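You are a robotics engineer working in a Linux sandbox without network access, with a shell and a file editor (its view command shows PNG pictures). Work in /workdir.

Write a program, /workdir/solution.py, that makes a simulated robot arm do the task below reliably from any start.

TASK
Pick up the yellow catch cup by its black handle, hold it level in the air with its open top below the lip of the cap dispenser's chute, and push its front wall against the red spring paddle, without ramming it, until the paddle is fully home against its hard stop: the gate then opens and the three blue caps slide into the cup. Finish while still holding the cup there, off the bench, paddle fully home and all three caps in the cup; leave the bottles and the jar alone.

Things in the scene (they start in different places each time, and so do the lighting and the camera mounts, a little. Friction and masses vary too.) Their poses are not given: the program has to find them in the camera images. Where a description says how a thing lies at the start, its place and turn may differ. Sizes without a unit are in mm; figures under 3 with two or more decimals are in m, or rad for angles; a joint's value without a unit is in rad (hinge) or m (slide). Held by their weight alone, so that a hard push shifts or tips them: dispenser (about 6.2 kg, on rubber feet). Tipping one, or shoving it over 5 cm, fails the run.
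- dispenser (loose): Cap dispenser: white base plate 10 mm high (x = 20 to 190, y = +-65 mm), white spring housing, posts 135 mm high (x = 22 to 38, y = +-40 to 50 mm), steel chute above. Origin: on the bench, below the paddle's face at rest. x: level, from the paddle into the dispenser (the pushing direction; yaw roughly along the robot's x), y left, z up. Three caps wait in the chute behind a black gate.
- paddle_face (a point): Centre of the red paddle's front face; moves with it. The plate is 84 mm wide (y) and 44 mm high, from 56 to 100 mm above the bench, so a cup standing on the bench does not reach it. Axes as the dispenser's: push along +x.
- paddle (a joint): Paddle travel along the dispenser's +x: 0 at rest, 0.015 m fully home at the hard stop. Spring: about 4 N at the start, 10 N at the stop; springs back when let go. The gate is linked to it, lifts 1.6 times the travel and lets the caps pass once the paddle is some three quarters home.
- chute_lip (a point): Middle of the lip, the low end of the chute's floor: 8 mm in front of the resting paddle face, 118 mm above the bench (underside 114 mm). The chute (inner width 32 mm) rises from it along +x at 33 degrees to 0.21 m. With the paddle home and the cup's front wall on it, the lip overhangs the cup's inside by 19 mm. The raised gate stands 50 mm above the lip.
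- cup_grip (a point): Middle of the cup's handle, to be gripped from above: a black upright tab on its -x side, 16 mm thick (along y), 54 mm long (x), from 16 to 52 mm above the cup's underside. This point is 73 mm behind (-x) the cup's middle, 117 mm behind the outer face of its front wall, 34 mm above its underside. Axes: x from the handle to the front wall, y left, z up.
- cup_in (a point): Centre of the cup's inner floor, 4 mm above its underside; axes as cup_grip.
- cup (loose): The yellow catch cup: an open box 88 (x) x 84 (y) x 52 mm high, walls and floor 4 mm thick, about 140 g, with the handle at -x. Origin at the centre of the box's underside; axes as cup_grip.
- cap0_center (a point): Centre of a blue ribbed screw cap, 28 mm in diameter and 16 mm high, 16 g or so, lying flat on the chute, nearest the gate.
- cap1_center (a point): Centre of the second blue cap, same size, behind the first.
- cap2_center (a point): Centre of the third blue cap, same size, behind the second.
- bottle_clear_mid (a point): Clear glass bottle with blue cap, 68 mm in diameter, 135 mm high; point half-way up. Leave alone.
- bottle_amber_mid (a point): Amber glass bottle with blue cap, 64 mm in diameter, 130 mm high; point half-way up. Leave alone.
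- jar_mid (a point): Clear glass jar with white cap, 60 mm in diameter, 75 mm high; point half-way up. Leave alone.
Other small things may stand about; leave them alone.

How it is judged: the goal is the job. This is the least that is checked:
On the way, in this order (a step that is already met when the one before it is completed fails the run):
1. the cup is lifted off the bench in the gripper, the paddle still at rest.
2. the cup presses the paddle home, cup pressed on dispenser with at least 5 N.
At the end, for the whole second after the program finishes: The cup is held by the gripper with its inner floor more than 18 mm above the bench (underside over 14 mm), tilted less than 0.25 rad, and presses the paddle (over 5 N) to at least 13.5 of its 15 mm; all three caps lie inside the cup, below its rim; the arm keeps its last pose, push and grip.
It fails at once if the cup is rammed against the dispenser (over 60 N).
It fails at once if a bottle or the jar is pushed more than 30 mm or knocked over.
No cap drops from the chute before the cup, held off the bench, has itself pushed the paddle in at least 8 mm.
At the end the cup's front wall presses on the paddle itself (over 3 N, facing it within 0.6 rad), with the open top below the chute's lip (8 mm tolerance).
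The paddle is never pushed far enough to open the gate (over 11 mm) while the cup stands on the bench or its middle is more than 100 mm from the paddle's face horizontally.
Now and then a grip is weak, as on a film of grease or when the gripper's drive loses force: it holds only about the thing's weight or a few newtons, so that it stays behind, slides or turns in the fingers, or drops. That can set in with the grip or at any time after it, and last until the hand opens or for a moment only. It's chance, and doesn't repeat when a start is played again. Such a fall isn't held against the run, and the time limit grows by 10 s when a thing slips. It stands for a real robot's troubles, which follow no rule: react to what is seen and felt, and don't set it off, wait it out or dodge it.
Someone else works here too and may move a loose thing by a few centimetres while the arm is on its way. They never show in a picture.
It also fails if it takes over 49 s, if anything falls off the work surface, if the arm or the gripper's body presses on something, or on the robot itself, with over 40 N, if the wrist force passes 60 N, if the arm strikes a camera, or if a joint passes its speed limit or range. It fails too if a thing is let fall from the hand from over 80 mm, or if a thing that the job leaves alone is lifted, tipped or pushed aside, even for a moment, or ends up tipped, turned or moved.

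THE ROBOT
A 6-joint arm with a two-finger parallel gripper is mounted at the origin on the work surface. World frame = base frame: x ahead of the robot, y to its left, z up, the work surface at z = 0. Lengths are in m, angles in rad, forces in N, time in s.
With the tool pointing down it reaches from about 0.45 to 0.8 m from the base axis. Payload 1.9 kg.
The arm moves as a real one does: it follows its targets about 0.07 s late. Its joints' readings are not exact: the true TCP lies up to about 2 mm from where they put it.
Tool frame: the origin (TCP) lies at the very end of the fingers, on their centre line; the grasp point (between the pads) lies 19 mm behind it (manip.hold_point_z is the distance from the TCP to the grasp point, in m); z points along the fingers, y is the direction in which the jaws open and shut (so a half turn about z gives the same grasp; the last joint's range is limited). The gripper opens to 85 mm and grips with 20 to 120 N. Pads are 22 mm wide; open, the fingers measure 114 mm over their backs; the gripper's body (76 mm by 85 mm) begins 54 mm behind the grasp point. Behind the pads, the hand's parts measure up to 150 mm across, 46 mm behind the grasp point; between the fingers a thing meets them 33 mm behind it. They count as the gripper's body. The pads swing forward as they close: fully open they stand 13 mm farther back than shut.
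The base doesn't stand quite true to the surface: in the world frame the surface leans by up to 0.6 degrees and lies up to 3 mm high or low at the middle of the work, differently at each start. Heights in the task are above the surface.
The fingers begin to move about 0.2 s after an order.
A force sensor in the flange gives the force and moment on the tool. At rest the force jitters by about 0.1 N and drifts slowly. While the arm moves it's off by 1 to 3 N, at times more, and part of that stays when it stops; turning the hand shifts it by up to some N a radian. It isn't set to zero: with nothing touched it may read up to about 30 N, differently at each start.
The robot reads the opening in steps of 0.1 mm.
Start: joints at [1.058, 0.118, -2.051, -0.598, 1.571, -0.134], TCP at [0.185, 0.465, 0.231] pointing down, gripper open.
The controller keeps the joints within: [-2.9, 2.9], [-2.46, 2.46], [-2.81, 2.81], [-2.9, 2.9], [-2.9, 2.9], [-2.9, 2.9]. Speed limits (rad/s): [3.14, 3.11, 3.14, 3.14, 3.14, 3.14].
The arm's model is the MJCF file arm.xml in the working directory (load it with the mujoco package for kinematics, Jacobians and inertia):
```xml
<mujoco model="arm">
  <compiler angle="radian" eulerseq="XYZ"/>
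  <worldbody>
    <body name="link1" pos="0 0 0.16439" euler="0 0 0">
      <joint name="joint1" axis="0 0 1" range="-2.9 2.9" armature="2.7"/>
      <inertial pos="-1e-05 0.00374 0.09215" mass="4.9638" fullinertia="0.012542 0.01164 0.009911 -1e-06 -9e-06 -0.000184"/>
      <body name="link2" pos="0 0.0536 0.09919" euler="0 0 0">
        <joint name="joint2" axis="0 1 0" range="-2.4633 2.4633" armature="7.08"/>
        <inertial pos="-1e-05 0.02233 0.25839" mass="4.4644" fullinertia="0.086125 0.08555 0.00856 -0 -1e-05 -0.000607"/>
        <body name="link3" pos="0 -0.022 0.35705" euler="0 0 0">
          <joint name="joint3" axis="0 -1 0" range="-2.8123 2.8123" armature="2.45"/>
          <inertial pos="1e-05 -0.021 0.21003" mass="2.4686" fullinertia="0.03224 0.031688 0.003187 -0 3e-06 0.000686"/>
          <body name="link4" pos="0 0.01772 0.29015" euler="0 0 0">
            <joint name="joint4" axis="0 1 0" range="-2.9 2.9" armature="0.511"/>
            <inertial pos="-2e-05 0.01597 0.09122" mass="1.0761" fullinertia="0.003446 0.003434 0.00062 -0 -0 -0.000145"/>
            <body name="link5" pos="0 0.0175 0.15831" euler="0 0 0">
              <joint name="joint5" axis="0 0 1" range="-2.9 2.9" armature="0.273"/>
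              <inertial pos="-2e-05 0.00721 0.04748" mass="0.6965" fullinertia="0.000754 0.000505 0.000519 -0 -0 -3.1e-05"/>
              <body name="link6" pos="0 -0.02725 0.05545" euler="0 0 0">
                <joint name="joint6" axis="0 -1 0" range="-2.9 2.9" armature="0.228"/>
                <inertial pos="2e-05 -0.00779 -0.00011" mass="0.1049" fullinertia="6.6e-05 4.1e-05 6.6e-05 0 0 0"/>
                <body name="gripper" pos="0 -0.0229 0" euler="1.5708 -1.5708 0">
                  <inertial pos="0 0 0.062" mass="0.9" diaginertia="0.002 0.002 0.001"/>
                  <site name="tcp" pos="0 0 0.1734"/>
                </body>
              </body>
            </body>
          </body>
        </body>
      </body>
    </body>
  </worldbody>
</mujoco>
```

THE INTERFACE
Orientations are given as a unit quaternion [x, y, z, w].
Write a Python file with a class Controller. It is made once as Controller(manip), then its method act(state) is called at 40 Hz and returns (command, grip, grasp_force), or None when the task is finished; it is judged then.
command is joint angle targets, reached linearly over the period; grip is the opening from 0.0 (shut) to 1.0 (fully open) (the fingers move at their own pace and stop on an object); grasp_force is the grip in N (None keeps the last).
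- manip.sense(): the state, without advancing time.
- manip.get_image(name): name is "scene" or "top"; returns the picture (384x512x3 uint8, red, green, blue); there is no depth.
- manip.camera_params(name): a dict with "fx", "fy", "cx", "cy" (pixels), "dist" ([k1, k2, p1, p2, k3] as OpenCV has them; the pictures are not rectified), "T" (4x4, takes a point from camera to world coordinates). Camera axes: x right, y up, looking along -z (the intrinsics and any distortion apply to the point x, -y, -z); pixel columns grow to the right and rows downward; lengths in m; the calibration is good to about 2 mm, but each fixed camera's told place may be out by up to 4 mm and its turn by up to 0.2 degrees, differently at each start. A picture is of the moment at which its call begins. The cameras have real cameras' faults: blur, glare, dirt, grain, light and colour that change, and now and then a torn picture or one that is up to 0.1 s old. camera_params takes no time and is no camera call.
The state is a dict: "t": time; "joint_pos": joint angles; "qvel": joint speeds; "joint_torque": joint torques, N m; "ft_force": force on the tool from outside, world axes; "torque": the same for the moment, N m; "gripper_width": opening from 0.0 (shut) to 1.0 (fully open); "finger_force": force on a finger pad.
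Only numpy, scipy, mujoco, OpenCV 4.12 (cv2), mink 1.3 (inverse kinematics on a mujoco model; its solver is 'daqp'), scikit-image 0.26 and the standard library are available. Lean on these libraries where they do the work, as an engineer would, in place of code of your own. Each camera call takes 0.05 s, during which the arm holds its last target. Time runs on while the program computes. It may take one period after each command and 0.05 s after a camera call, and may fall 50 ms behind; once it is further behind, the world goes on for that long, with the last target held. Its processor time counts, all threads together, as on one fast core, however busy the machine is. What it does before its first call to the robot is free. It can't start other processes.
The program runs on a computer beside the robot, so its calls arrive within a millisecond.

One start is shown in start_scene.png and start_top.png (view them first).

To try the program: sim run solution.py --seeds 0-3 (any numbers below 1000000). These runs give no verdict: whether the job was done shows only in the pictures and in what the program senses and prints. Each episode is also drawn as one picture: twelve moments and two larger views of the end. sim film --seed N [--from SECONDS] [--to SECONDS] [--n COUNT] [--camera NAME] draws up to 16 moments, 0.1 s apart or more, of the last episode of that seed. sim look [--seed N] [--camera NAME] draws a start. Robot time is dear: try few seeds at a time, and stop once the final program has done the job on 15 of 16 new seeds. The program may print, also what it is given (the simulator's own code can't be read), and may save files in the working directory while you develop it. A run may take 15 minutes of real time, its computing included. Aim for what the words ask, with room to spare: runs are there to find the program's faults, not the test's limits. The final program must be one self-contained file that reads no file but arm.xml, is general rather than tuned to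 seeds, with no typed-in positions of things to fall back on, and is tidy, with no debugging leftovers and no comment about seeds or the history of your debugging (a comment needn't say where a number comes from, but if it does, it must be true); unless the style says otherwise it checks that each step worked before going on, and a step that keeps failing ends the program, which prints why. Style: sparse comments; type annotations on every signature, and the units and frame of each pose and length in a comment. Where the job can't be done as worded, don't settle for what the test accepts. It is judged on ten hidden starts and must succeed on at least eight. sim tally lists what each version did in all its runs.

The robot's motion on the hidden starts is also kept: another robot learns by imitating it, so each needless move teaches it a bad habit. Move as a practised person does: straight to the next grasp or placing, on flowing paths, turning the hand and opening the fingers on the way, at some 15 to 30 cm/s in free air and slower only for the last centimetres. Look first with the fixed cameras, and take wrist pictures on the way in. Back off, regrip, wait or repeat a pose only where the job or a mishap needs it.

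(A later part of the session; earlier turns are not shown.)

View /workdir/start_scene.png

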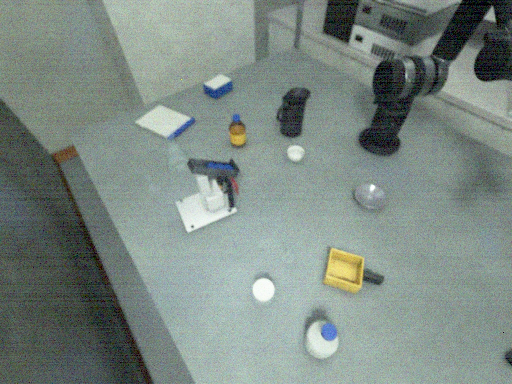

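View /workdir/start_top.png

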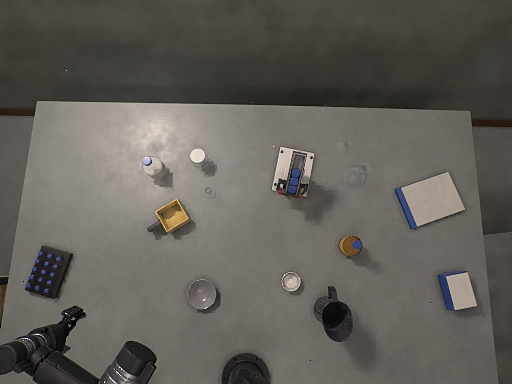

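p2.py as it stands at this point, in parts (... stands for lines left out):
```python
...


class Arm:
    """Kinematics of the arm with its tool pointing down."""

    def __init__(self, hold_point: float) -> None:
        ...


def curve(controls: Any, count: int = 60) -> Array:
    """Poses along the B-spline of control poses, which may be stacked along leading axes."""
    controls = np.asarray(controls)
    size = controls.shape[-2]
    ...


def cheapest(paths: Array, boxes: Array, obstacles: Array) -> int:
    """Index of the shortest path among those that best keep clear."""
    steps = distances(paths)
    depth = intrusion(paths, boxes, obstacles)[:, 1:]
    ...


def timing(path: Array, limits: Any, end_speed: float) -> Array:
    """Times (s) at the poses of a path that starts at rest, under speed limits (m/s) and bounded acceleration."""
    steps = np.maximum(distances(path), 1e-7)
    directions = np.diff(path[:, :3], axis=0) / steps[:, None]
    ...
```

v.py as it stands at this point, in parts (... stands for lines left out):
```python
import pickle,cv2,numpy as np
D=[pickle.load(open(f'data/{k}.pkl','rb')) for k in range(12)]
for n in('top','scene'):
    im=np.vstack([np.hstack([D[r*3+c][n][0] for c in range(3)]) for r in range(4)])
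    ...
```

```bash
cd /workdir; cat > solution.py <<'E'
"""Take the catch cup by its handle and press it on the dispenser's paddle until the caps drop in.

Lengths are in m, angles in rad, forces in N, times in s. A Pose is (x, y, z, yaw, pitch) in the
world frame, with positive pitch nose down. The hand's pose is that of its grasp point, with x
along the handle and z up; the cup's is that of its grip point; the dispenser's, of its origin.
"""
from __future__ import annotations

from dataclasses import dataclass
from itertools import product
from typing import Any, Callable, Generator, Iterable

import cv2
import mink
import mujoco
import numpy as np
from scipy.interpolate import BSpline
from scipy.optimize import least_squares

cv2.setNumThreads(1)

Array = np.ndarray
Pose = np.ndarray
Rod = tuple[Array, Array, float]  # two ends (m, world) and a radius (m)
Command = tuple[Array, float, float]
Steps = Generator[Command, None, Any]


def box(x: tuple[float, float], y: tuple[float, float], z: tuple[float, float]) -> Array:
    """Corners of a box from its extents (m, any frame)."""
    return np.array(list(product(x, y, z)))


def segment(a: Iterable[float], b: Iterable[float], count: int) -> Array:
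    """Evenly spaced points from a to b (m, any frame)."""
    return np.linspace(np.array(a, float), np.array(b, float), count)


# The cup: m, in the frame of its grip point.
GRIP_HEIGHT = 0.034
CUP_FRONT = 0.117
CUP_MIDDLE = np.array([0.073, 0.0, 0.0])
CUP_BOX = box((0.029, CUP_FRONT), (-0.042, 0.042), (-GRIP_HEIGHT, 0.018))
HANDLE_BOX = box((-0.027, 0.027), (-0.008, 0.008), (-0.018, 0.018))
HANDLE_WIDTH = 0.016

# The dispenser: m, in its own frame.
PADDLE_TRAVEL = 0.015
PLATE = np.array([[0.02, -0.065, 0.01], [0.19, -0.065, 0.01], [0.19, 0.065, 0.01], [0.02, 0.065, 0.01]])
BOLTS = np.array([[0.175, -0.055, 0.011], [0.175, 0.055, 0.011]])
CAP_TOPS = segment((0.01, 0.0, 0.148), (0.057, 0.0, 0.179), 3)
PADDLE_BOX = box((0.0, 0.006), (-0.042, 0.042), (0.056, 0.1))
STAND_BOX = box((0.02, 0.11), (-0.05, 0.05), (0.01, 0.135))
CHUTE_BOX = np.vstack([box((-0.01, 0.03), (-0.022, 0.022), (0.114, 0.175)),
                       box((0.11, 0.125), (-0.022, 0.022), (0.195, 0.222))])
# Upright cylinders that cover it: x, y, radius, height.
DISPENSER_POSTS = np.array([[0.012, -0.03, 0.02, 0.135], [0.012, 0.0, 0.02, 0.17], [0.012, 0.03, 0.02, 0.135],
                            [0.04, -0.035, 0.03, 0.135], [0.04, 0.035, 0.03, 0.135],
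                            [0.08, 0.0, 0.06, 0.23], [0.14, 0.0, 0.07, 0.23]])

BOTTLE_RADIUS = 0.034  # m
BOTTLE_HEIGHT = 0.135  # m
JAR_RADIUS = 0.032  # m
JAR_HEIGHT = 0.075  # m

# Boxes about the grasp point (m, hand frame): centre x, half length, half width, underside.
HAND_BOXES = np.array([[0.0, 0.015, 0.05, -0.02], [0.0, 0.042, 0.072, 0.04]])
LOADED_BOXES = np.vstack([HAND_BOXES, [0.073, 0.044, 0.042, -GRIP_HEIGHT]])
STROKE = 0.085  # m, the gripper's full opening
OPENING = 0.06  # m, for taking the handle
SHOULDER_OFFSET = 0.0668  # m, of the tool from the arm's plane
WRIST_LIMIT = 2.85  # rad
REACH = (0.38, 0.8)  # m from the base axis

PUSH_HEIGHT = GRIP_HEIGHT + 0.05  # m, hand above the bench
CARRY_HEIGHTS = (GRIP_HEIGHT + 0.085, GRIP_HEIGHT + 0.165)  # m, over small things and over bottles
STANDOFF = 0.025  # m, cup's front wall to paddle, where the slow approach begins
MARGIN = 0.025  # m, kept clear of obstacles

PERIOD = 0.025  # s
LOOK_INTERVAL = 0.4  # s
TRAVEL_SPEED = 0.28  # m/s
TOUCH_SPEED = 0.035  # m/s
ACCELERATION = 0.8  # m/s^2
TURN_RADIUS = 0.15  # m of travel that a radian of hand turn counts as

GRIP_FORCE = 100.0  # N
LIGHT_GRIP = 20.0  # N
BUMP_FORCE = 11.0  # N
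TOUCH_FORCE = 2.5  # N
HOME_FORCE = 15.0  # N, more than the spring can give
HOLD_FORCE = 18.0  # N
TILT_LIMIT = 0.18  # rad, of the cup in the fingers
ATTEMPTS = 6


class Mishap(Exception):
    """Something went wrong that can be put right."""


class Moved(Mishap):
    """A thing is no longer where it was seen."""


class Blocked(Mishap):
    """The hand or the cup ran into something."""


class Slipped(Mishap):
    """The cup no longer sits properly in the fingers."""


class Failure(Exception):
    """The job cannot go on."""


# Geometry

def wrap(angle: Any, period: float = 2 * np.pi) -> Any:
    return (angle + period / 2) % period - period / 2


def heading(yaw: Any) -> Array:
    return np.stack([np.cos(yaw), np.sin(yaw)], axis=-1)


def place(pose: Pose, points: Array) -> Array:
    """Points (m, frame of the pose) in the world frame; poses may be stacked along leading axes."""
    x, y, z, yaw, pitch = (pose[..., i, None] for i in range(5))
    px, py, pz = np.atleast_2d(points).T
    ahead = np.cos(pitch) * px + np.sin(pitch) * pz
    up = np.cos(pitch) * pz - np.sin(pitch) * px
    c, s = np.cos(yaw), np.sin(yaw)
    return np.stack([x + c * ahead - s * py, y + s * ahead + c * py, z + up], axis=-1)


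def local(pose: Pose, point: Array) -> Array:
    """A world point (m) in the level frame of the pose."""
    c, s = np.cos(pose[3]), np.sin(pose[3])
    return (point - pose[:3]) @ np.array([[c, -s, 0.0], [s, c, 0.0], [0.0, 0.0, 1.0]])


def shifted(pose: Pose, ahead: float = 0.0, left: float = 0.0, up: float = 0.0) -> Pose:
    """The pose shifted along its own axes (m)."""
    return np.r_[place(pose, np.array([ahead, left, up]))[0], pose[3:]]


def at_height(pose: Pose, z: float) -> Pose:
    """The pose at another height (m, world)."""
    return np.r_[pose[:2], z, pose[3:]]


def standing(middle: Array) -> Pose:
    """Pose of a cup on the bench from its middle: world x, y (m) and yaw."""
    return np.r_[middle[:2] - CUP_MIDDLE[0] * heading(middle[2]), GRIP_HEIGHT, middle[2], 0.0]


def middle_of(cup: Pose) -> Array:
    """World x, y (m) and yaw of a standing cup's middle."""
    return np.r_[cup[:2] + CUP_MIDDLE[0] * heading(cup[3]), cup[3]]


# Vision

@dataclass
class Blob:
    pixels: Array  # column, row
    centre: Array  # m, world
    axis: float  # rad, world yaw of the long axis
    length: float  # m
    width: float  # m


class View:
    """One picture as colour maps, with its camera model and a mask of what the arm may hide."""

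    def __init__(self, name: str, rgb: Array, camera: dict[str, Any], arm: list[Rod]) -> None:
        self.name = name
        self.T, self.dist = np.array(camera["T"]), np.array(camera["dist"])
        self.K = np.array([[camera["fx"], 0, camera["cx"]], [0, camera["fy"], camera["cy"]], [0, 0, 1.0]])
        self.hidden = np.zeros(rgb.shape[:2], np.uint8)
        self.hide_rods(arm)
        image = cv2.GaussianBlur(rgb.astype(np.float32), (0, 0), 0.6)
        centre = np.s_[120:330:5, 130:400:5]
        bench = np.median(image[centre][self.hidden[centre] == 0], axis=0) + 1.0
        r, g, b = (channel / level for channel, level in zip(cv2.split(image), bench))
        scale = 1.0 / (np.maximum(np.maximum(r, g), b) + 0.15)
        self.yellow = (np.minimum(r, g) - b) * scale
        self.blue = (b - np.maximum(r, g)) * scale
        self.red = (r - np.maximum(g, b)) * scale
        self.light = np.log((r + g + b) / 3 + 0.1)

    def project(self, points: Array) -> Array:
        """World points (m) to pixels."""
        p = (points - self.T[:3, 3]) @ self.T[:3, :3]
        x, y = -p[..., 0] / p[..., 2], p[..., 1] / p[..., 2]
        k1, k2, p1, p2, k3 = self.dist
        r2 = np.minimum(x * x + y * y, 2.0)
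        radial = 1 + r2 * (k1 + r2 * (k2 + r2 * k3))
        u = x * radial + 2 * p1 * x * y + p2 * (r2 + 2 * x * x)
        v = y * radial + 2 * p2 * x * y + p1 * (r2 + 2 * y * y)
        return np.stack([u * self.K[0, 0] + self.K[0, 2], v * self.K[1, 1] + self.K[1, 2]], axis=-1)

    def lift(self, pixels: Array, height: float) -> Array:
        """Pixels to world points (m) on the level plane at that height (m)."""
        xy = cv2.undistortPoints(pixels.reshape(-1, 1, 2).astype(float), self.K, self.dist)[:, 0]
        rays = np.c_[xy[:, 0], -xy[:, 1], -np.ones(len(xy))] @ self.T[:3, :3].T
        return self.T[:3, 3] + rays * (height - self.T[2, 3]) / rays[:, 2:]

    def sample(self, image: Array, points: Array) -> Array:
        """Values of a map at world points (m)."""
        pixels = self.project(points).astype(np.float32)
        values = cv2.remap(image, pixels.reshape(-1, pixels.shape[-2], 2), None, cv2.INTER_LINEAR)
        return values.reshape(pixels.shape[:-1])

    def hull(self, points: Array) -> Array:
        """Outline (pixels) of a convex body given by world points (m)."""
        pixels = self.project(points)
        return pixels[cv2.convexHull(pixels.astype(np.float32), returnPoints=False)[:, 0]]

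    def mask(self, points: Array) -> Array:
        """Pixels covered by a convex body given by world points (m)."""
        return cv2.fillConvexPoly(np.zeros_like(self.hidden), np.int32(self.hull(points) * 16), 1, shift=4)

    def hide_rods(self, rods: list[Rod]) -> None:
        for a, b, radius in rods:
            points = segment(a, b, 8)
            depths = np.maximum((self.T[:3, 3] - points) @ self.T[:3, 2], 0.05)
            centres = np.clip(self.project(points), -2000, 2000).round().astype(int).tolist()
            for centre, depth in zip(centres, depths):
                cv2.circle(self.hidden, centre, int(self.K[0, 0] * radius / depth + 1.5), 1, -1)

    def hide_bottles(self, bottles: list[Array]) -> None:
        """Blank out the bottles (m, world xy), as the amber one has the cup's colour."""
        ring = heading(np.linspace(0, 2 * np.pi, 12)) * (BOTTLE_RADIUS + 0.007)
        for xy in bottles:
            body = self.mask(np.vstack([np.c_[xy + ring, np.full(12, z)] for z in (0.0, 0.11)]))
            self.yellow[body > 0] = 0.0
            self.hidden |= grown(body, 1)

    def blobs(self, image: Array, level: float, height: float) -> list[Blob]:
        """Patches of a map above a level, largest first, measured on the plane at that height (m)."""
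        _, labels, stats, _ = cv2.connectedComponentsWithStats(np.uint8(image > level))
        found = []
        for i in 1 + np.argsort(-stats[1:, 4])[:24]:
            x, y, w, h, area = stats[i]
            if not 20 <= area <= 4000:
                continue
            pixels = np.argwhere(labels[y:y + h, x:x + w] == i)[:, ::-1] + (x, y)
            values = image[pixels[:, 1], pixels[:, 0]]
            points = self.lift(pixels[values > 0.5 * np.percentile(values, 80)], height)
            spread, axes = np.linalg.eigh(np.cov(points[:, :2].T))
            width, length = 4 * np.sqrt(np.abs(spread))
            found.append(Blob(pixels, points.mean(axis=0), np.arctan2(axes[1, 1], axes[0, 1]), length, width))
        return found


def grown(mask: Array, pixels: int) -> Array:
    return cv2.dilate(mask, np.ones((2 * pixels + 1, 2 * pixels + 1), np.uint8))


def find_bottles(view: View) -> list[Array]:
    """Places (m, world xy) of the bottles, from their round blue caps."""
    return [blob.centre[:2] for blob in view.blobs(view.blue, 0.12, BOTTLE_HEIGHT - 0.006)
            if 0.024 < blob.width and blob.length < min(0.052, 1.5 * blob.width)]


def find_jars(view: View) -> list[Array]:
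    """Places (m, world xy) of round white things like the jar's cap."""
    light = np.uint8(np.clip(view.light * 80 + 160, 0, 255))
    brighter = (light.astype(np.float32) - cv2.medianBlur(light, 41)) / 80
    return [blob.centre[:2] for blob in view.blobs(brighter, 0.15, JAR_HEIGHT)
            if 0.04 < blob.width and blob.length < min(0.08, 1.3 * blob.width)]


class Outline:
    """The edge of a yellow patch, less the stretches that something may hide."""

    def __init__(self, view: View, pixels: Array, hidden: Array) -> None:
        self.view = view
        patch = np.zeros_like(hidden)
        patch[pixels[:, 1], pixels[:, 0]] = 1
        patch = grown(patch, 2)
        x, y, w, h = cv2.boundingRect(patch)
        crop = (view.yellow * patch)[y:y + h, x:x + w]
        level = 0.55 * np.median(view.yellow[pixels[:, 1], pixels[:, 0]])
        fine = np.uint8(cv2.resize(crop, None, fx=4, fy=4) > level)
        contours, _ = cv2.findContours(fine, cv2.RETR_EXTERNAL, cv2.CHAIN_APPROX_NONE)
        edge = (np.vstack(contours)[::4, 0] + 0.5) / 4 - 0.5 + (x, y)
        index = edge.round().astype(int)
        self.points = edge[hidden[index[:, 1], index[:, 0]] == 0]

    def offsets(self, cup: Pose) -> Array:
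        """How far (pixels) each edge point lies outside the silhouette of a cup at that pose."""
        corners = self.view.hull(place(cup, CUP_BOX))
        sides = np.roll(corners, -1, axis=0) - corners
        normals = sides[:, ::-1] * (1, -1) / np.linalg.norm(sides, axis=1, keepdims=True)
        return (self.points @ normals.T - (corners * normals).sum(axis=1)).max(axis=1)

    def agreement(self, cup: Pose) -> float:
        """Share of the edge that the pose explains."""
        return float(np.mean(np.abs(self.offsets(cup)) < 1.2))

    def fit(self, pose_of: Callable[[Array], Pose], guesses: Array, spread: Array) -> Array:
        """Parameters of the cup pose that best explains the edge, drawn to the best guess by their spread."""
        def residuals(step: Array, scale: float) -> Array:
            offsets = self.offsets(pose_of(guess + step * spread))
            return np.r_[np.sign(offsets) * np.sqrt(np.log1p((offsets / scale) ** 2)) * scale, step]

        guess = min(guesses, key=lambda g: np.abs(self.offsets(pose_of(g))).mean())
        step = np.zeros(len(guess))
        for scale in (3.0, 0.8):
            step = least_squares(residuals, step, args=(scale,), max_nfev=6, xtol=1e-2, ftol=3e-3).x
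        return guess + step * spread


def cup_outline(view: View, near: Array, within: float, dispenser: Pose | None) -> Outline | None:
    """The yellow edge within a distance (m) of a world point (m), if enough of it shows."""
    blobs = [blob.pixels for blob in view.blobs(view.yellow, 0.2, near[2])
             if np.linalg.norm(blob.centre - near) < within]
    if not blobs:
        return None
    cover = np.uint8(view.blue > 0.1)
    if dispenser is not None:
        for part in (PADDLE_BOX, STAND_BOX, CHUTE_BOX):
            cover |= view.mask(place(dispenser, part))
    outline = Outline(view, np.vstack(blobs), view.hidden | grown(cover, 2))
    return outline if len(outline.points) >= 40 else None


def handle_contrast(view: View, cup: Pose) -> float:
    """How much darker than its surroundings the picture is where that cup's handle would be."""
    handle = view.mask(place(cup, HANDLE_BOX))
    clear = (view.hidden == 0) & (view.yellow < 0.2)
    inside, around = clear & (handle > 0), clear & (grown(handle, 3) > grown(handle, 1))
    if inside.sum() < 12 or around.sum() < 12:
        return 0.0
    return float(np.percentile(view.light[around], 40) - np.median(view.light[inside]))


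def dispenser_match(view: View, poses: Array, guess: Pose) -> Array:
    """How well each dispenser pose lays the plate's edges, bolts, caps and paddle on the picture."""
    def mean(values: Array, points: Array) -> Array:
        shown = view.sample(view.hidden, place(guess, points)) == 0
        return (values * shown).sum(axis=-1) / len(points)

    def at(image: Array, points: Array) -> Array:
        return view.sample(image, place(poses, points))

    edge = np.vstack([segment(PLATE[0], PLATE[1], 16)[2:-1], segment(PLATE[1], PLATE[2], 14)[1:-1],
                      segment(PLATE[2], PLATE[3], 16)[1:-2]])
    outward = np.repeat([[0, -1, 0], [1, 0, 0], [0, 1, 0]], [13, 12, 13], axis=0) * 0.0035
    step = at(view.light, edge - outward) - at(view.light, edge + outward)
    rings = (BOLTS[:, None] + np.c_[heading(np.arange(4) * np.pi / 2) * 0.008, np.zeros(4)]).reshape(-1, 3)
    bolts = at(view.light, rings).reshape(-1, 2, 4).mean(axis=-1) - at(view.light, BOLTS)
    rim = [[0.009, 0, 0.006], [-0.009, 0, -0.006], [0, 0.011, 0], [0, -0.011, 0]]
    caps = (CAP_TOPS[:, None] + rim).reshape(-1, 3)
    paddle = np.array([(0.003, y, z) for y, z in product((-0.038, 0.038), (0.075, 0.098))])
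    return (mean(np.tanh(step / 0.3), edge) + 0.25 * mean(np.tanh(bolts / 0.6), BOLTS)
            + 0.5 * mean(np.tanh(at(view.blue, caps) / 0.4), caps)
            + 0.2 * mean(np.tanh(at(view.red, paddle) / 0.3), paddle))


def fit_dispenser(view: View, guess: Pose) -> tuple[Pose, float]:
    """Coarse-to-fine search about a guess; the pose and its match."""
    grid = np.array(list(product(range(-3, 4), repeat=3)), float)
    pivot = 0.065  # m, along the dispenser's x
    best, match = guess, 0.0
    for step in (0.003, 0.001, 0.0004):
        yaws = best[3] + grid[:, 2] * step * 10
        xy = best[:2] + pivot * (heading(best[3]) - heading(yaws)) + grid[:, :2] * step
        poses = np.c_[xy, 0 * yaws, yaws, 0 * yaws]
        matches = dispenser_match(view, poses, best)
        best, match = poses[np.argmax(matches)], float(matches.max())
    return best, match


def chute_guesses(view: View) -> list[Pose]:
    """Dispenser poses suggested by a row of blue caps with red close by; the chute rises away from the robot."""
    guesses = []
    for blob in view.blobs(view.blue, 0.1, CAP_TOPS[1, 2]):
        if 0.055 < blob.length < 0.13 and 0.012 < blob.width < 0.045:
            yaws = np.linspace(-1.3, 1.3, 87)
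            poses = np.c_[blob.centre[:2] - CAP_TOPS[1, 0] * heading(yaws), 0 * yaws, yaws, 0 * yaws]
            ends = view.lift(view.project(place(poses, CAP_TOPS[[0, 2]])), CAP_TOPS[1, 2]).reshape(-1, 2, 3)
            rows = ends[:, 1] - ends[:, 0]
            pose = poses[np.argmin(np.abs(wrap(np.arctan2(rows[:, 1], rows[:, 0]) - blob.axis, np.pi)))]
            if np.sum(view.red[grown(view.mask(place(pose, PADDLE_BOX)), 3) > 0] > 0.1) >= 3:
                guesses.append(pose)
    return guesses


class Scene:
    """Where things stand. Each camera's offset from the joint estimate is kept, so either can track alone."""

    def __init__(self) -> None:
        self.cup: Pose | None = None
        self.dispenser: Pose | None = None
        self.bottles: list[Array] = []  # m, world xy
        self.jars: list[Array] = []  # m, world xy
        self.cup_bias: dict[str, Array] = {}  # world x, y (m) and yaw of the cup's middle
        self.dispenser_bias: dict[str, Pose] = {}

    def obstacles(self) -> Array:
        """Upright cylinders (m, world): x, y, radius, height."""
        posts = np.c_[place(self.dispenser, DISPENSER_POSTS[:, :3])[:, :2], DISPENSER_POSTS[:, 2:]]
        return np.vstack([posts] + [np.r_[xy, BOTTLE_RADIUS, BOTTLE_HEIGHT] for xy in self.bottles]
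                         + [np.r_[xy, JAR_RADIUS, JAR_HEIGHT] for xy in self.jars])

    def standoff(self) -> Pose:
        """The hand's pose with the cup level just short of the paddle."""
        return shifted(self.dispenser, -CUP_FRONT - STANDOFF, up=PUSH_HEIGHT)

    def survey(self, top: View, side: View) -> bool:
        self.bottles = find_bottles(top)
        for view in (top, side):
            view.hide_bottles(self.bottles)
        if not (self.locate_dispenser([top, side]) and self.locate_cup([top, side], None)):
            return False
        known = [(middle_of(self.cup)[:2], 0.06), (shifted(self.dispenser, 0.1)[:2], 0.11)]
        known += [(xy, 0.05) for xy in self.bottles]
        self.jars = [jar for jar in find_jars(top) if all(np.linalg.norm(jar - xy) > size for xy, size in known)]
        return True

    def track_bottles(self, top: View) -> None:
        seen = find_bottles(top)
        self.bottles = [next((xy for xy in seen if np.linalg.norm(xy - old) < 0.06), old) for old in self.bottles]

    def sight_cup(self, view: View, guesses: Array) -> tuple[Array, float] | None:
        """A standing cup's middle (world x, y in m, and yaw) from guesses of it, and a weight up to 1."""
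        outline = cup_outline(view, np.r_[guesses[0, :2], GRIP_HEIGHT], 0.085, self.dispenser)
        if outline is None:
            return None
        centre = view.lift(outline.points.mean(axis=0), GRIP_HEIGHT)[0]
        guesses = np.vstack([guesses, np.c_[np.tile(centre[:2], (len(guesses), 1)), guesses[:, 2]]])
        middle = outline.fit(standing, guesses, np.array([0.03, 0.03, 0.4]))
        agreement = outline.agreement(standing(middle))
        if agreement < 0.65:
            return None
        return middle - self.cup_bias.get(view.name, 0.0), (min(len(outline.points) / 85, 1.0) * agreement) ** 2

    def sight_cups(self, views: list[View], guesses: Array) -> tuple[Array, dict[str, Array]] | None:
        """The joint estimate of the cup's middle (world x, y in m, and yaw), and each camera's own."""
        seen = {view.name: sight for view in views if (sight := self.sight_cup(view, guesses))}
        if sum(weight for _, weight in seen.values()) < 0.3:
            return None
        middles, weights = (np.array(column) for column in zip(*seen.values()))
        best = middles[np.argmax(weights)].copy()
        middles[:, 2] = best[2] + wrap(middles[:, 2] - best[2], np.pi / 2)
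        weights *= np.linalg.norm((middles - best) * (1, 1, 0.1), axis=1) < 0.025
        return (np.average(middles, axis=0, weights=weights),
                {name: middle for name, middle, weight in zip(seen, middles, weights) if weight > 0})

    def locate_cup(self, views: list[View], yaw: float | None) -> bool:
        """Find the cup standing on the bench; a rough yaw, if known, says where its handle is."""
        for blob in (blob for view in views for blob in view.blobs(view.yellow, 0.2, GRIP_HEIGHT)[:3]):
            if blob.width < 0.04 or blob.length > 0.19:
                continue
            rough = self.sight_cups(views, np.array([np.r_[blob.centre[:2], k * np.pi / 12] for k in range(6)]))
            if rough is None:
                continue
            turns = [rough[0] + (0, 0, k * np.pi / 2) for k in range(4)]
            if yaw is None:
                scores = [sum(handle_contrast(view, standing(turn)) for view in views) for turn in turns]
                if max(scores) < max(0.2, sorted(scores)[-2] + 0.12):
                    continue
            else:
                scores = [-abs(wrap(turn[2] - yaw)) for turn in turns]
            middle, own = self.sight_cups(views, turns[int(np.argmax(scores))][None]) or (None, None)
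            if middle is not None:
                self.cup = standing(middle)
                self.cup_bias = self.cup_bias or {name: seen - middle for name, seen in own.items()}
                return True
        return False

    def check_cup(self, view: View) -> bool:
        """Whether the view shows the cup; raises if it stands elsewhere."""
        known = middle_of(self.cup)
        sight = self.sight_cup(view, known + np.outer((0.0, -0.3, 0.3), (0, 0, 1)))
        if sight is None or sight[1] < 0.3:
            return False
        if np.linalg.norm(sight[0][:2] - known[:2]) > 0.009 or abs(sight[0][2] - known[2]) > 0.15:
            raise Moved("the cup has moved")
        return True

    def cup_in_hand(self, view: View, hand: Pose, rate: Pose) -> tuple[float, float] | None:
        """The held cup's slide (m, along the hand's x) and pitch, allowing for the picture's age."""
        def pose_of(values: Array) -> Pose:
            slide, left, up, pitch, age = values
            return shifted(hand + bias - rate * age, slide, left, up) + (0, 0, 0, 0, pitch)

        bias = np.r_[self.cup_bias.get(view.name, np.zeros(3))[:2], 0.0, 0.0, 0.0]
        outline = cup_outline(view, shifted(hand, 0.06, up=-0.02)[:3], 0.1, self.dispenser)
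        if outline is None:
            return None
        guesses = np.array([(0, 0, 0, pitch, age) for pitch, age in product((0, 0.3, 0.6, 0.9, 1.2), (0.02, 0.08))])
        values = outline.fit(pose_of, guesses, np.array([0.005, 0.002, 0.002, 0.15, 0.025]))
        return (values[0], values[3]) if outline.agreement(pose_of(values)) > 0.6 else None

    def sight_dispenser(self, view: View, guess: Pose | None) -> tuple[Pose, float] | None:
        """The dispenser's pose in one view, and its match."""
        bias = self.dispenser_bias.get(view.name, 0.0)
        guesses = chute_guesses(view)
        if guess is not None:
            guesses = [g for g in guesses if 0.009 < np.linalg.norm((g - guess - bias)[:2]) < 0.1] + [guess + bias]
        pose, match = max((fit_dispenser(view, g) for g in guesses), key=lambda fit: fit[1], default=(None, 0.0))
        return (pose - bias, match) if match > 0.5 else None

    def locate_dispenser(self, views: list[View]) -> bool:
        seen, guess = {}, self.dispenser
        for view in views:
            if sight := self.sight_dispenser(view, guess):
                if not seen or np.linalg.norm((sight[0] - guess)[:2]) < 0.02:
                    seen[view.name], guess = sight, sight[0]
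        if not seen:
            return False
        poses, matches = (np.array(column) for column in zip(*seen.values()))
        self.dispenser = poses.mean(axis=0)
        self.dispenser[3] = np.average(poses[:, 3], weights=matches ** 3)
        self.dispenser_bias = self.dispenser_bias or {name: pose - self.dispenser for name, pose in zip(seen, poses)}
        return True

    def check_dispenser(self, view: View) -> None:
        if sight := self.sight_dispenser(view, self.dispenser):
            change = sight[0] - self.dispenser
            if np.linalg.norm(change[:2]) > 0.009 or abs(change[3]) > 0.07:
                raise Moved("the dispenser has moved")

    def chute_empty(self, top: View) -> bool:
        floor = segment(CAP_TOPS[0], CAP_TOPS[2], 9)
        return bool(np.sum(top.sample(top.blue, place(self.dispenser, floor)) > 0.12) < 2)


# Motion

class Arm:
    """Kinematics of the arm with its tool pointing down."""

    def __init__(self, hold_point: float) -> None:
        self.hold_point = hold_point  # m, TCP to grasp point
        self.model = mujoco.MjModel.from_xml_path("arm.xml")
        self.data = mujoco.MjData(self.model)
        self.configuration = mink.Configuration(self.model)
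        self.task = mink.FrameTask("tcp", "site", position_cost=1.0, orientation_cost=0.3)
        self.limits = [mink.ConfigurationLimit(self.model, min_distance_from_limits=0.02)]

    def hand(self, joints: Array, near: float = 0.0) -> Pose:
        """The hand's pose, with the one of its yaws a half turn apart that is near the given one."""
        self.data.qpos[:] = joints
        mujoco.mj_kinematics(self.model, self.data)
        axes = self.data.site_xmat[0].reshape(3, 3)
        yaw = near + wrap(np.arctan2(axes[1, 0], axes[0, 0]) - near, np.pi)
        return np.r_[self.data.site_xpos[0] - self.hold_point * axes[:, 2], yaw, 0.0]

    def joints(self, hand: Pose, seed: Array) -> Array:
        """Joint angles for a hand pose close to the seed's."""
        self.configuration.update(seed)
        yaw = self.configuration.get_transform_frame_to_world("tcp", "site").rotation().compute_yaw_radians()
        rotation = mink.SO3.from_rpy_radians(np.pi, 0.0, yaw + wrap(hand[3] - yaw, np.pi))
        self.task.set_target(mink.SE3.from_rotation_and_translation(rotation, hand[:3] - (0, 0, self.hold_point)))
        for _ in range(2):
            velocity = mink.solve_ik(self.configuration, [self.task], 1.0, "daqp", 1e-6, limits=self.limits)
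            self.configuration.integrate_inplace(velocity, 1.0)
        return self.configuration.q

    def rods(self, joints: Array, opening: float) -> list[Rod]:
        """The arm's rough shape, for a finger opening in m."""
        hand = self.hand(joints)
        links = self.data.xpos.copy()
        rods = [(links[i], links[i + 1], radius) for i, radius in ((2, 0.06), (3, 0.058), (4, 0.046), (5, 0.046))]
        rods.append((links[6] + (0, 0, 0.04), hand[:3] + (0, 0, 0.085), 0.045))
        finger = np.array([[0, opening / 2 + 0.005, -0.008], [0, opening / 2 + 0.012, 0.025],
                           [0, opening / 4 + 0.04, 0.07]])
        for side in (-1, 1):
            tip, pad, knuckle = place(hand, finger * (1, side, 1))
            rods += [(tip, pad, 0.014), (pad, knuckle, 0.022)]
        return rods


def wrist_angle(now: Pose, wrist: float, goal: Pose) -> Any:
    """Last joint's angle at a goal pose or at stacked ones, from its angle at the present pose."""
    def base_angle(pose: Pose) -> Any:
        x, y = pose[..., 0], pose[..., 1]
        return np.arctan2(y, x) - np.arcsin(SHOULDER_OFFSET / np.hypot(x, y))

    return wrist + base_angle(goal) - base_angle(now) - (goal[..., 3] - now[3])


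def within_wrist(now: Pose, wrist: float, poses: Array) -> Array:
    """The poses, turned back as far as the last joint's range demands."""
    angles = wrist_angle(now, wrist, poses)
    return poses + np.multiply.outer(angles - np.clip(angles, -WRIST_LIMIT, WRIST_LIMIT), (0, 0, 0, 1, 0))


def turns_to(now: Pose, goal: Pose, period: float) -> list[Pose]:
    """The goal with the three yaws, a period apart, that are nearest to the present one."""
    nearest = now[3] + wrap(goal[3] - now[3], period)
    return [np.r_[goal[:3], nearest + k * period, 0.0] for k in (0, -1, 1)]


def grasp_pose(now: Pose, wrist: float, cup: Pose, standoff: Pose) -> Pose:
    """The grasp that gets the cup to the paddle with the least turning.

    If neither half turn fits the wrist's range at both ends, it is a little askew and the fingers align the cup.
    """
    options = []
    for square in turns_to(now, cup, np.pi):
        grasp = within_wrist(now, wrist, square)
        skew, angle = grasp[3] - square[3], wrist_angle(now, wrist, grasp)
        held = cup + (0, 0, 0, skew, 0)
        options += [(100 * abs(skew) + 0.5 * abs(grasp[3] - now[3]) + abs(goal[3] - held[3]), grasp)
                    for goal in turns_to(held, standoff, 2 * np.pi)
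                    if abs(wrist_angle(held, angle, goal)) < WRIST_LIMIT - 0.01]
    return min(options, key=lambda option: option[0])[1]


def curve(controls: Any, count: int = 80) -> Array:
    """Poses along the B-spline of control poses, which may be stacked along leading axes."""
    controls = np.asarray(controls)
    size = controls.shape[-2]
    degree = min(3, size - 1)
    knots = np.r_[[0.0] * degree, np.linspace(0, 1, size - degree + 1), [1.0] * degree]
    return BSpline(knots, np.eye(size), degree)(np.linspace(0, 1, count)) @ controls


def distances(path: Array) -> Array:
    """Lengths (m) of the steps between poses, turning included."""
    return np.linalg.norm(np.diff(path[..., :4], axis=-2) * (1, 1, 1, TURN_RADIUS), axis=-1)


def intrusion(poses: Array, boxes: Array, obstacles: Array) -> Array:
    """How far (m) each hand pose comes inside the margin about the obstacles, or out of reach."""
    dx, dy = obstacles[:, 0] - poses[..., :1], obstacles[:, 1] - poses[..., 1:2]
    c, s = np.cos(poses[..., 3:4]), np.sin(poses[..., 3:4])
    ahead, left = c * dx + s * dy, np.abs(c * dy - s * dx)
    radius = np.hypot(poses[..., 0], poses[..., 1])
    total = np.maximum(REACH[0] - radius, 0) + np.maximum(radius - REACH[1], 0)
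    for centre, length, width, underside in boxes:
        beside = np.hypot(np.maximum(np.abs(ahead - centre) - length, 0), np.maximum(left - width, 0))
        gap = np.maximum(beside - obstacles[:, 2], poses[..., 2:3] + underside - obstacles[:, 3])
        total = total + np.maximum(MARGIN - gap, 0).max(axis=-1)
    return total


def cheapest(paths: Array, boxes: Array, obstacles: Array) -> int:
    """Index of the shortest path among those that best keep clear."""
    depth = intrusion(paths, boxes, obstacles)[:, 1:]
    return int(np.argmin((distances(paths) * (1 + 3e4 * depth ** 2)).sum(axis=-1)))


def reach_path(start: Pose, goal: Pose, obstacles: Array) -> Array:
    """Hand poses that come down on the goal from above, or go straight if the fingers are about the handle."""
    span = goal - start
    ahead, left, up = local(goal, start[:3])
    if abs(ahead) < 0.03 and abs(left) < 0.015 and abs(span[3]) < 0.3 and up < 0.03:
        return curve([start, goal], 20)
    options = []
    for height in (0.11, 0.15, 0.2, 0.25):
        top = max(height, start[2])
        leave = start + 0.1 * span if start[2] >= height else at_height(start, top)
        options.append([start, (start + leave) / 2, leave, at_height(start + 0.7 * span, (2 * height + top) / 3),
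                        at_height(goal, height), at_height(goal, goal[2] + 0.04), goal])
    paths = curve(options, 120)
    return paths[cheapest(paths, HAND_BOXES, obstacles)]


def carry_path(start: Pose, goals: list[Pose], obstacles: Array) -> Array:
    """Hand poses that lift the cup, turn it on the way and bring it level and head on into one of the goals."""
    def hand_poses(controls: Array, count: int) -> Array:
        poses = curve(controls, count)
        poses[..., :2] -= pivot * heading(poses[..., 3])
        return poses

    pivot = 0.04  # m, along the hand's x
    options = []
    for goal in goals:
        first, last = shifted(start, pivot), shifted(goal, pivot)
        entry = shifted(last, -0.018, up=0.003)
        span = entry - first
        length = np.linalg.norm(span[:2])
        across = heading(np.arctan2(span[1], span[0]) + np.pi / 2)
        close = length < 0.07 and abs(span[3]) < 0.4
        shares = (0.3, 0.65, 1 - min(0.3, 0.025 / (length + 1e-6)))
        for height, turns, bow, skew in product((PUSH_HEIGHT,) if close else CARRY_HEIGHTS,
                                                ((0.3, 0.68, 0.95), (0.55, 0.95, 1.0), (0.1, 0.45, 0.9)),
                                                (0.0, -0.04, 0.04, -0.08, 0.08, -0.14, 0.14), (0.3, 1.0)):
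            vias = [[*(first[:2] + share * span[:2] + bow * part * across), height, first[3] + turn * span[3], 0.0]
                    for share, turn, part in zip(shares, turns, (1.0, skew, 0.2 * skew))]
            if start[2] < height - 0.01:
                rise = [at_height(first, (start[2] + height) / 2), at_height(first, height)]
            else:
                rise = [first + share * (vias[0] - first) for share in (0.2, 0.5)]
            options.append([first, *rise, *vias, entry, shifted(last, -0.007), last])
    options = np.array(options)
    return hand_poses(options[cheapest(hand_poses(options, 40), LOADED_BOXES, obstacles)], 150)


def free_spot(wish: Pose, obstacles: Array) -> Pose:
    """The hand's pose nearest to the wished one at which the cup can stand clear of the obstacles."""
    offsets = np.array(list(product(np.arange(-8, 9) * 0.012, repeat=2)))
    poses = wish + np.c_[offsets, np.zeros((len(offsets), 3))]
    return poses[np.argmin(np.linalg.norm(offsets, axis=1) + 5 * intrusion(poses, LOADED_BOXES, obstacles))]


def timing(path: Array, limits: Any, end_speed: float = 0.0) -> Array:
    """Times (s) at the poses of a path that starts at rest, under speed limits (m/s) and bounded acceleration."""
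    steps = np.maximum(distances(path), 1e-7)
    directions = np.diff(path[:, :3], axis=0) / steps[:, None]
    bends = np.linalg.norm(np.diff(directions, axis=0), axis=1) / steps[1:]
    speeds = np.minimum(limits, np.r_[0.0, np.sqrt(1.5 * ACCELERATION / (bends + 1e-6)), end_speed])
    for i in range(1, len(path)):
        speeds[i] = min(speeds[i], np.sqrt(speeds[i - 1] ** 2 + 2 * ACCELERATION * steps[i - 1]))
    for i in range(len(path) - 2, -1, -1):
        speeds[i] = min(speeds[i], np.sqrt(speeds[i + 1] ** 2 + 2 * ACCELERATION * steps[i]))
    return np.r_[0.0, np.cumsum(2 * steps / (speeds[1:] + speeds[:-1]))]


# The job

class Controller:
    def __init__(self, manip: Any) -> None:
        self.manip = manip
        self.arm = Arm(manip.hold_point_z)
        self.scene = Scene()
        self.state: dict[str, Any] = {}
        self.joints = np.zeros(6)  # last target
        self.pose: Pose = np.zeros(5)  # last target of the hand
        self.opening = STROKE  # m
        self.grip_force = GRIP_FORCE
        self.holding = False
        self.script = self.job()

    def act(self, state: dict[str, Any]) -> Command | None:
        self.state = state
        try:
            return next(self.script, None)
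        except Failure as failure:
            print(f"Stopped at {state['t']:.1f} s: {failure}")
            return None

    def job(self) -> Steps:
        self.joints = np.array(self.state["joint_pos"])
        self.pose = self.arm.hand(self.joints)
        if not any(self.scene.survey(self.look("top"), self.look("scene")) for _ in range(ATTEMPTS)):
            raise Failure("the cup and the dispenser could not both be found")
        for _ in range(ATTEMPTS):
            try:
                if not self.holding:
                    yield from self.pick()
                yield from self.carry()
                rest = yield from self.press()
                yield from self.collect(rest)
                print(f"Done at {self.state['t']:.1f} s: paddle home, chute empty, caps in the cup")
                return
            except Mishap as mishap:
                trouble = self.report(mishap)
                yield from self.recover(mishap)
        raise Failure(f"no success in {ATTEMPTS} attempts; last, {trouble}")

    def report(self, mishap: Mishap) -> str:
        print(f"At {self.state['t']:.1f} s: {mishap}")
        return str(mishap)

    # Sensing

    def hand(self) -> Pose:
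        return self.arm.hand(self.state["joint_pos"], self.pose[3])

    def width(self) -> float:
        """The gap (m) between the pads."""
        return self.state["gripper_width"] * STROKE

    def push_force(self) -> float:
        """Force against the hand's x, sensor offset included."""
        return float(-self.state["ft_force"][:2] @ heading(self.pose[3]))

    def depth(self) -> float:
        """Place (m) of the cup's front wall along the dispenser's x."""
        return float(local(self.scene.dispenser, shifted(self.hand(), CUP_FRONT)[:3])[0])

    def look(self, name: str) -> View:
        self.state = self.manip.sense()
        joints, speeds = self.state["joint_pos"], self.state["qvel"]
        rods = [rod for age in (0.0, 0.08) for rod in self.arm.rods(joints - speeds * age, self.width())]
        view = View(name, self.manip.get_image(name), self.manip.camera_params(name), rods)
        view.hide_bottles(self.scene.bottles)
        return view

    def seating(self, view: View) -> tuple[float, float] | None:
        """The cup's slide (m, along the hand's x) and pitch in the fingers, in the picture just taken."""
        hand = self.hand()
        before = self.arm.hand(self.state["joint_pos"] - 0.05 * self.state["qvel"], hand[3])
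        return self.scene.cup_in_hand(view, hand, (hand - before) / 0.05)

    def feel_grip(self) -> None:
        if abs(self.width() - HANDLE_WIDTH) > 0.005:
            raise Slipped("the handle is not between the fingers")
        if self.state["finger_force"] < 0.2 * GRIP_FORCE:
            raise Slipped("the grip has lost its force")

    def check_seating(self, view: View) -> None:
        slide, pitch = self.seating(view) or (0.0, 0.0)
        if abs(pitch) > TILT_LIMIT or abs(slide) > 0.018:
            raise Slipped(f"the cup has shifted in the fingers by {slide * 1e3:.0f} mm and {pitch:.2f} rad")

    def watch_cup(self) -> None:
        if not self.scene.check_cup(self.look("scene")):
            self.scene.check_cup(self.look("top"))

    def watch_load(self) -> None:
        view = self.look("scene")
        self.check_seating(view)
        self.scene.check_dispenser(view)

    # Moving

    def command(self, pose: Pose) -> Command:
        self.pose, self.joints = pose, self.arm.joints(pose, self.joints)
        return self.joints, self.opening / STROKE, self.grip_force

    def wait(self, seconds: float) -> Steps:
        for _ in range(round(seconds / PERIOD)):
            yield self.command(self.pose)

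    def follow(self, path: Array, times: Array, feel: Callable[[], None] | None = None,
               watch: Callable[[], None] | None = None, looks: Iterable[float] = ()) -> Steps:
        """Run along hand poses, feeling at every step and watching at the given times; stops on a mishap."""
        def step(time: float) -> Command:
            return self.command(np.array([np.interp(time, times, column) for column in path.T]))

        path = within_wrist(self.pose, self.joints[5], path)
        looks, clock, owed, usual = sorted(looks), 0.0, 0.0, self.state["ft_force"]
        while clock < times[-1]:
            # A picture holds the target for two periods: one is made up before it and one after.
            due = bool(looks) and clock >= looks[0]
            clock += PERIOD + owed + PERIOD * due
            owed = PERIOD * due
            yield step(clock)
            force = self.state["ft_force"]
            if clock > 0.3 and np.linalg.norm(force - usual) > BUMP_FORCE:
                self.command(self.hand())
                raise Blocked("the hand ran into something")
            usual = usual + (force - usual) * (0.08 if clock > 0.3 else 1.0)
            try:
                if feel:
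                    feel()
                if due:
                    looks.pop(0)
                    watch()
            except Mishap:
                for rate in np.linspace(1, 0, 8):
                    clock += PERIOD * rate
                    yield step(clock)
                raise

    def move(self, *poses: Pose, speed: float = TRAVEL_SPEED) -> Steps:
        """Go to the last hand pose, rounding the others, at up to that speed (m/s)."""
        path = curve([self.pose, *poses])
        yield from self.follow(path, timing(path, speed))

    # Steps

    def pick(self) -> Steps:
        for _ in range(ATTEMPTS):
            try:
                yield from self.reach()
                yield from self.close()
                return
            except Mishap as mishap:
                trouble = self.report(mishap)
                yield from self.release()
                if isinstance(mishap, Blocked):
                    yield from self.move(shifted(self.pose, up=0.04))
                yield from self.find_cup(self.scene.cup[3])
        raise Failure(f"the handle could not be taken; last, {trouble}")

    def reach(self) -> Steps:
        def close_on_arrival() -> None:
            if self.pose[2] < goal[2] + 0.01 and distances(np.array([self.pose, goal]))[0] < 0.011:
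                self.opening = 0.0

        goal = grasp_pose(self.pose, self.joints[5], self.scene.cup, self.scene.standoff())
        path = reach_path(self.pose, goal, self.scene.obstacles())
        times = timing(path, np.interp(path[:, 2], (0.04, 0.07, 0.13), (0.08, 0.11, TRAVEL_SPEED)))
        above = times[path[:, 2] > 0.085]
        looks = [t for t in above[-1] - LOOK_INTERVAL * np.arange(3) if t > 0.2] if len(above) else []
        self.opening, self.grip_force = OPENING, GRIP_FORCE
        yield from self.follow(path, times, close_on_arrival, self.watch_cup, looks)

    def close(self) -> Steps:
        """Shut the fingers, and use the time they take for a last look round."""
        self.opening = 0.0
        self.scene.check_cup(self.look("scene"))
        yield self.command(self.pose)
        top = self.look("top")
        self.scene.track_bottles(top)
        try:
            self.scene.check_dispenser(top)
        except Moved as mishap:
            self.report(mishap)
            self.scene.locate_dispenser([top])
        widths = [STROKE] * 2
        while len(widths) < 40 and not (widths[-1] < 0.03 and abs(widths[-1] - widths[-2]) < 0.0003):
            yield self.command(self.pose)
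            widths.append(self.width())
        self.feel_grip()
        self.pose[3] = self.scene.cup[3] + wrap(self.pose[3] - self.scene.cup[3], np.pi)
        self.holding = True

    def carry(self) -> Steps:
        goals = [goal for goal in turns_to(self.pose, self.scene.standoff(), 2 * np.pi)
                 if abs(wrist_angle(self.pose, self.joints[5], goal)) < WRIST_LIMIT + 0.02]
        if not goals:
            raise Slipped("the wrist cannot turn the cup to the paddle with this grasp")
        path = carry_path(self.pose, goals, self.scene.obstacles())
        times = timing(path, TRAVEL_SPEED, TOUCH_SPEED)
        looks = np.arange(0.35, times[-1] - 0.15, LOOK_INTERVAL)
        yield from self.follow(path, times, self.feel_grip, self.watch_load, looks)

    def press(self) -> Steps:
        """Push the paddle to its stop; returns the force reading from before the touch."""
        forces, speed = [self.push_force()], TOUCH_SPEED
        while True:
            yield self.command(shifted(self.pose, speed * PERIOD))
            self.feel_grip()
            forces.append(self.push_force())
            rest = float(np.median(forces[-14:-3] or forces))
            if len(forces) > 4 and min(forces[-2:]) - rest > TOUCH_FORCE:
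                break
            if len(forces) % 14 == 4:
                self.watch_load()
            if self.depth() > 0.02:
                raise Slipped("the paddle gave no push back")
        touch = self.depth() - 0.001
        while self.push_force() - rest < HOME_FORCE:
            travel = self.depth() - touch
            if travel > PADDLE_TRAVEL + 0.007:
                raise Slipped("the cup gave way before the paddle's stop")
            speed = max(speed - 0.006, 0.025 if travel < PADDLE_TRAVEL - 0.004 else 0.01)
            yield self.command(shifted(self.pose, speed * PERIOD))
            self.feel_grip()
        if self.depth() - touch < PADDLE_TRAVEL - 0.007:
            raise Blocked("the cup stopped short of the paddle's full travel")
        return rest

    def collect(self, rest: float) -> Steps:
        """Keep the paddle on its stop until the chute is empty and the caps lie in the cup."""
        for _ in range(8):
            for _ in range(10):
                error = HOLD_FORCE - (self.push_force() - rest)
                yield self.command(shifted(self.pose, float(np.clip(error * 1e-5, -1e-4, 1e-4))))
                self.feel_grip()
            if self.push_force() - rest < HOME_FORCE - 2:
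                raise Slipped("the push on the paddle has faded")
            top = self.look("top")
            if self.scene.chute_empty(top):
                break
        else:
            raise Blocked("caps stay in the chute")
        side = self.look("scene")
        self.check_seating(side)
        yield from self.wait(0.15)
        self.feel_grip()
        if self.push_force() - rest < HOME_FORCE - 2:
            raise Slipped("the push on the paddle has faded")
        inside = place(self.pose, CUP_BOX)
        if sum(np.sum(view.blue[view.mask(inside) > 0] > 0.08) for view in (top, side)) < 8:
            raise Failure("the chute is empty, but no caps show in the cup")

    # Putting things right

    def recover(self, mishap: Mishap) -> Steps:
        if isinstance(mishap, Slipped):
            yield from self.regrip()
            return
        if self.depth() > -STANDOFF - 0.015 or isinstance(mishap, Blocked):
            yield from self.move(shifted(self.pose, -0.035), speed=0.15)
        if not any(self.scene.locate_dispenser([self.look("top"), self.look("scene")]) for _ in range(3)):
            raise Failure("the dispenser is out of sight")

    def regrip(self) -> Steps:
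        """Set the cup down, if it is still in the fingers, and find it again for a fresh grasp."""
        yield from self.wait(0.1)
        at_pick = np.linalg.norm(self.pose[:2] - self.scene.cup[:2]) < 0.03
        dropped = self.width() < HANDLE_WIDTH / 2
        if not dropped:
            _, pitch = self.seating(self.look("scene")) or (0.0, 0.0)
            if at_pick:
                spot = np.r_[self.scene.cup[:3], self.pose[3:]]
            else:
                # A drooping cup is laid down about its front bottom edge.
                edge = CUP_FRONT * np.cos(pitch) - GRIP_HEIGHT * np.sin(pitch)
                wish = at_height(shifted(self.pose, min(edge - CUP_FRONT, 0.0)), GRIP_HEIGHT)
                spot = free_spot(wish, self.scene.obstacles())
            if abs(pitch) > 0.1:
                self.grip_force = LIGHT_GRIP
            try:
                yield from self.move(at_height(spot, self.pose[2]), at_height(spot, (self.pose[2] + spot[2]) / 2),
                                     spot, speed=0.12)
            except Blocked as mishap:
                self.report(mishap)
        yaw = None if dropped and not at_pick else self.pose[3]
        yield from self.release()
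        yield from self.find_cup(yaw)

    def release(self) -> Steps:
        self.opening, self.holding = OPENING, False
        for _ in range(40):
            yield self.command(self.pose)
            if self.width() > OPENING - 0.01:
                break

    def find_cup(self, yaw: float | None) -> Steps:
        """Locate the cup anew, taking the hand out of the cameras' way only if it hides too much."""
        for attempt in range(ATTEMPTS):
            if attempt == 2:
                bearing = np.arctan2(self.pose[1], self.pose[0]) + 0.55
                aside = np.r_[0.48 * heading(bearing), 0.23, self.pose[3] + 0.55, 0.0]
                yield from self.move(at_height(self.pose, 0.2), at_height(self.pose, 0.24), aside)
            if self.scene.locate_cup([self.look("top"), self.look("scene")], yaw):
                return
            yield from self.wait(0.1)
        raise Failure("the cup is not to be seen standing upright on the bench")
E
cat > dbg.py <<'E'


import pickle,time,os
_C=Controller
EV=[]
def _spy(cls,name,fmt):
    f=getattr(cls,name)
    def g(s,*a):
        t0=time.process_time(); r=f(s,*a); EV.append((NOW[0],name,fmt(s,a,r),round(time.process_time()-t0,3))); return r
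    setattr(cls,name,g)
NOW=[0]
_spy(Scene,'sight_cup',lambda s,a,r:(a[0].name,None if r is None else (np.round(r[0]-(middle_of(s.cup) if s.cup is not None else 0),3),round(r[1],2))))
_spy(Scene,'cup_in_hand',lambda s,a,r:None if r is None else np.round(r,3))
_spy(Scene,'sight_dispenser',lambda s,a,r:(a[0].name,None if r is None else (np.round(r[0]-(s.dispenser if s.dispenser is not None else 0),3)[[0,1,3]],round(r[1],2))))
class Controller(_C):
    def __init__(s,m):
        super().__init__(m); s.log=[]; s.ims=[]; s.tag=None; s.marks=[]
    def look(s,n):
        gi=s.manip.get_image
        st=s.manip.sense(); NOW[0]=round(st['t'],2)
        class M:
            def sense(_): return st
            def camera_params(_,n): return m.camera_params(n)
            def get_image(_,n):
                im=gi(n); s.ims.append((n,st,im,s.pose.copy())); return im
        m=s.manip; s.manip=M()
        try: return super().look(n)
        finally: s.manip=m
    def collect(s,rest):
        s.marks.append(('stop',round(s.state['t'],2),'depth %.1f'%(s.depth()*1e3)))
        yield from super().collect(rest)
        s.marks.append(('F %.1f'%(s.push_force()-rest),'r %.3f'%np.hypot(*s.pose[:2])))
    def act(s,st):
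        c=super().act(st)
        if s.tag is None and s.scene.cup is not None:
            s.tag='%.2f_%.2f_%.2f'%(*s.scene.cup[:2],s.scene.dispenser[0]); print('tag',s.tag,'cup',s.scene.cup[[0,1,3]].round(3),'disp',s.scene.dispenser[[0,1,3]].round(3),'bottles',len(s.scene.bottles),'jars',len(s.scene.jars))
        s.log.append((st,s.pose.copy(),s.hand(),s.joints.copy()))
        if c is None:
            p=[abs(e[2][1]) for e in EV if e[1]=='cup_in_hand' and e[2] is not None]
            print(s.marks,'max pitch',max(p,default=None),'unseen',sum(e[1]=='cup_in_hand' and e[2] is None for e in EV),'qmax',np.abs([l[3] for l in s.log]).max(0).round(2)[[2,3,5]])
            pickle.dump((s.log,s.ims,{n:s.manip.camera_params(n) for n in('top','scene')},vars(s.scene),EV),open(f'logs/{s.tag}.pkl','wb'))
        return c
E
rm logs/*; cat > t5.py <<'E'
import pickle,time
from solution import *
np.set_printoptions(suppress=True,linewidth=200,precision=3)
arm=Arm(.0187)
for k in range(12):
  d=pickle.load(open(f'data/{k}.pkl','rb'))
  for i in range(5):
    q=d['st']['joint_pos'];S=Scene();t0=time.process_time()
    ok=S.survey(*[View(n,d[n][i],d[n+'_p'],arm.rods(q,.085)) for n in('top','scene')]);t1=time.process_time()
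    if not ok: print(k,i,'FAIL');continue
    if i==0:
        now=arm.hand(q);g=grasp_pose(now,q[5],S.cup,S.standoff());w=wrist_angle(now,q[5],g);p=reach_path(now,g,S.obstacles())
        h=g.copy();h[3]=S.cup[3]+wrap(g[3]-S.cup[3],np.pi)
        c=carry_path(h,[x for x in turns_to(h,S.standoff(),2*np.pi) if abs(wrist_angle(h,w,x))<2.87],S.obstacles())
        print(k,S.cup[[0,1,3]],S.dispenser[[0,1,3]],len(S.bottles),np.array(S.jars).ravel(),'t%.2f'%(t1-t0),'w %.2f skew %.2f turn %.2f'%(w,h[3]-S.cup[3],c[-1,3]-h[3]),'T',timing(p,.28)[-1].round(1),timing(c,.28)[-1].round(1),'zmax %.3f'%c[:,2].max(),'intr',intrusion(p,HAND_BOXES,S.obstacles()).max().round(3),intrusion(c,LOADED_BOXES,S.obstacles()).max().round(3));S0=S
    elif np.abs(S.cup-S0.cup)[:2].max()>.004 or np.abs(S.dispenser-S0.dispenser).max()>.012: print('   ',i,S.cup-S0.cup,S.dispenser-S0.dispenser)
E
python t5.py
```

```text
0 [0.53  0.315 6.041] [ 0.598 -0.209 -0.076] 2 [ 0.326 -0.147  0.463 -0.328] t0.16 w 0.67 skew 0.00 turn 0.17 T 2.2 2.6 zmax 0.119 intr 0.0 0.008
1 [0.493 0.041 0.454] [ 0.625 -0.061 -0.249] 2 [ 0.323 -0.139  0.486 -0.366] t0.14 w -0.51 skew 0.00 turn -0.70 T 2.6 1.3 zmax 0.119 intr 0.0 0.008
2 [0.597 0.088 1.845] [ 0.647 -0.148  0.319] 2 [0.688 0.307] t0.12 w -1.81 skew 0.00 turn -1.53 T 2.7 2.1 zmax 0.119 intr 0.0 0.008
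3 [0.522 0.229 0.401] [ 0.621 -0.097 -0.366] 2 [ 0.324 -0.149  0.714  0.381  0.261  0.129] t0.11 w -0.11 skew 0.00 turn -0.77 T 2.2 1.8 zmax 0.119 intr 0.0 0.008
4 [0.571 0.096 1.762] [ 0.643 -0.174 -0.639] 2 [ 0.704  0.307  0.329 -0.141] t0.10 w -1.71 skew 0.00 turn -2.40 T 2.6 2.2 zmax 0.119 intr 0.0 0.008
5 [0.5   0.093 1.163] [ 0.644  0.004 -0.3  ] 2 [ 0.473 -0.38   0.323 -0.148] t0.11 w -1.11 skew 0.00 turn -1.46 T 2.4 1.6 zmax 0.119 intr 0.0 0.008
6 [0.673 0.234 4.675] [ 0.574 -0.086 -0.096] 2 [ 0.657  0.326  0.332 -0.145] t0.14 w 1.85 skew 0.00 turn 1.51 T 3.1 2.4 zmax 0.119 intr 0.007 0.008
7 [0.512 0.114 3.022] [ 0.641 -0.003  0.004] 2 [0.756 0.198] t0.10 w -2.85 skew -0.08 turn -2.94 T 2.6 2.3 zmax 0.119 intr 0.0 0.008
8 [0.393 0.273 1.551] [0.622 0.012 0.058] 2 [ 0.435 -0.397  0.33  -0.136] t0.11 w -1.08 skew 0.00 turn -1.49 T 1.7 2.0 zmax 0.119 intr 0.0 0.008
9 [0.436 0.202 5.404] [ 0.587 -0.138  0.206] 2 [ 0.327 -0.146  0.479 -0.407] t0.12 w 1.17 skew 0.00 turn 1.08 T 2.4 2.2 zmax 0.119 intr 0.0 0.008
10 [0.414 0.289 5.075] [ 0.506 -0.17  -0.606] 2 [0.643 0.302] t0.10 w 1.69 skew 0.00 turn 0.60 T 2.3 2.1 zmax 0.119 intr 0.0 0.008
11 [0.581 0.244 1.59 ] [ 0.632 -0.235 -0.425] 2 [ 0.44  -0.399  0.33  -0.146  0.494 -0.921] t0.10 w -1.30 skew 0.00 turn -2.02 T 2.3 2.6 zmax 0.119 intr 0.0 0.008
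```

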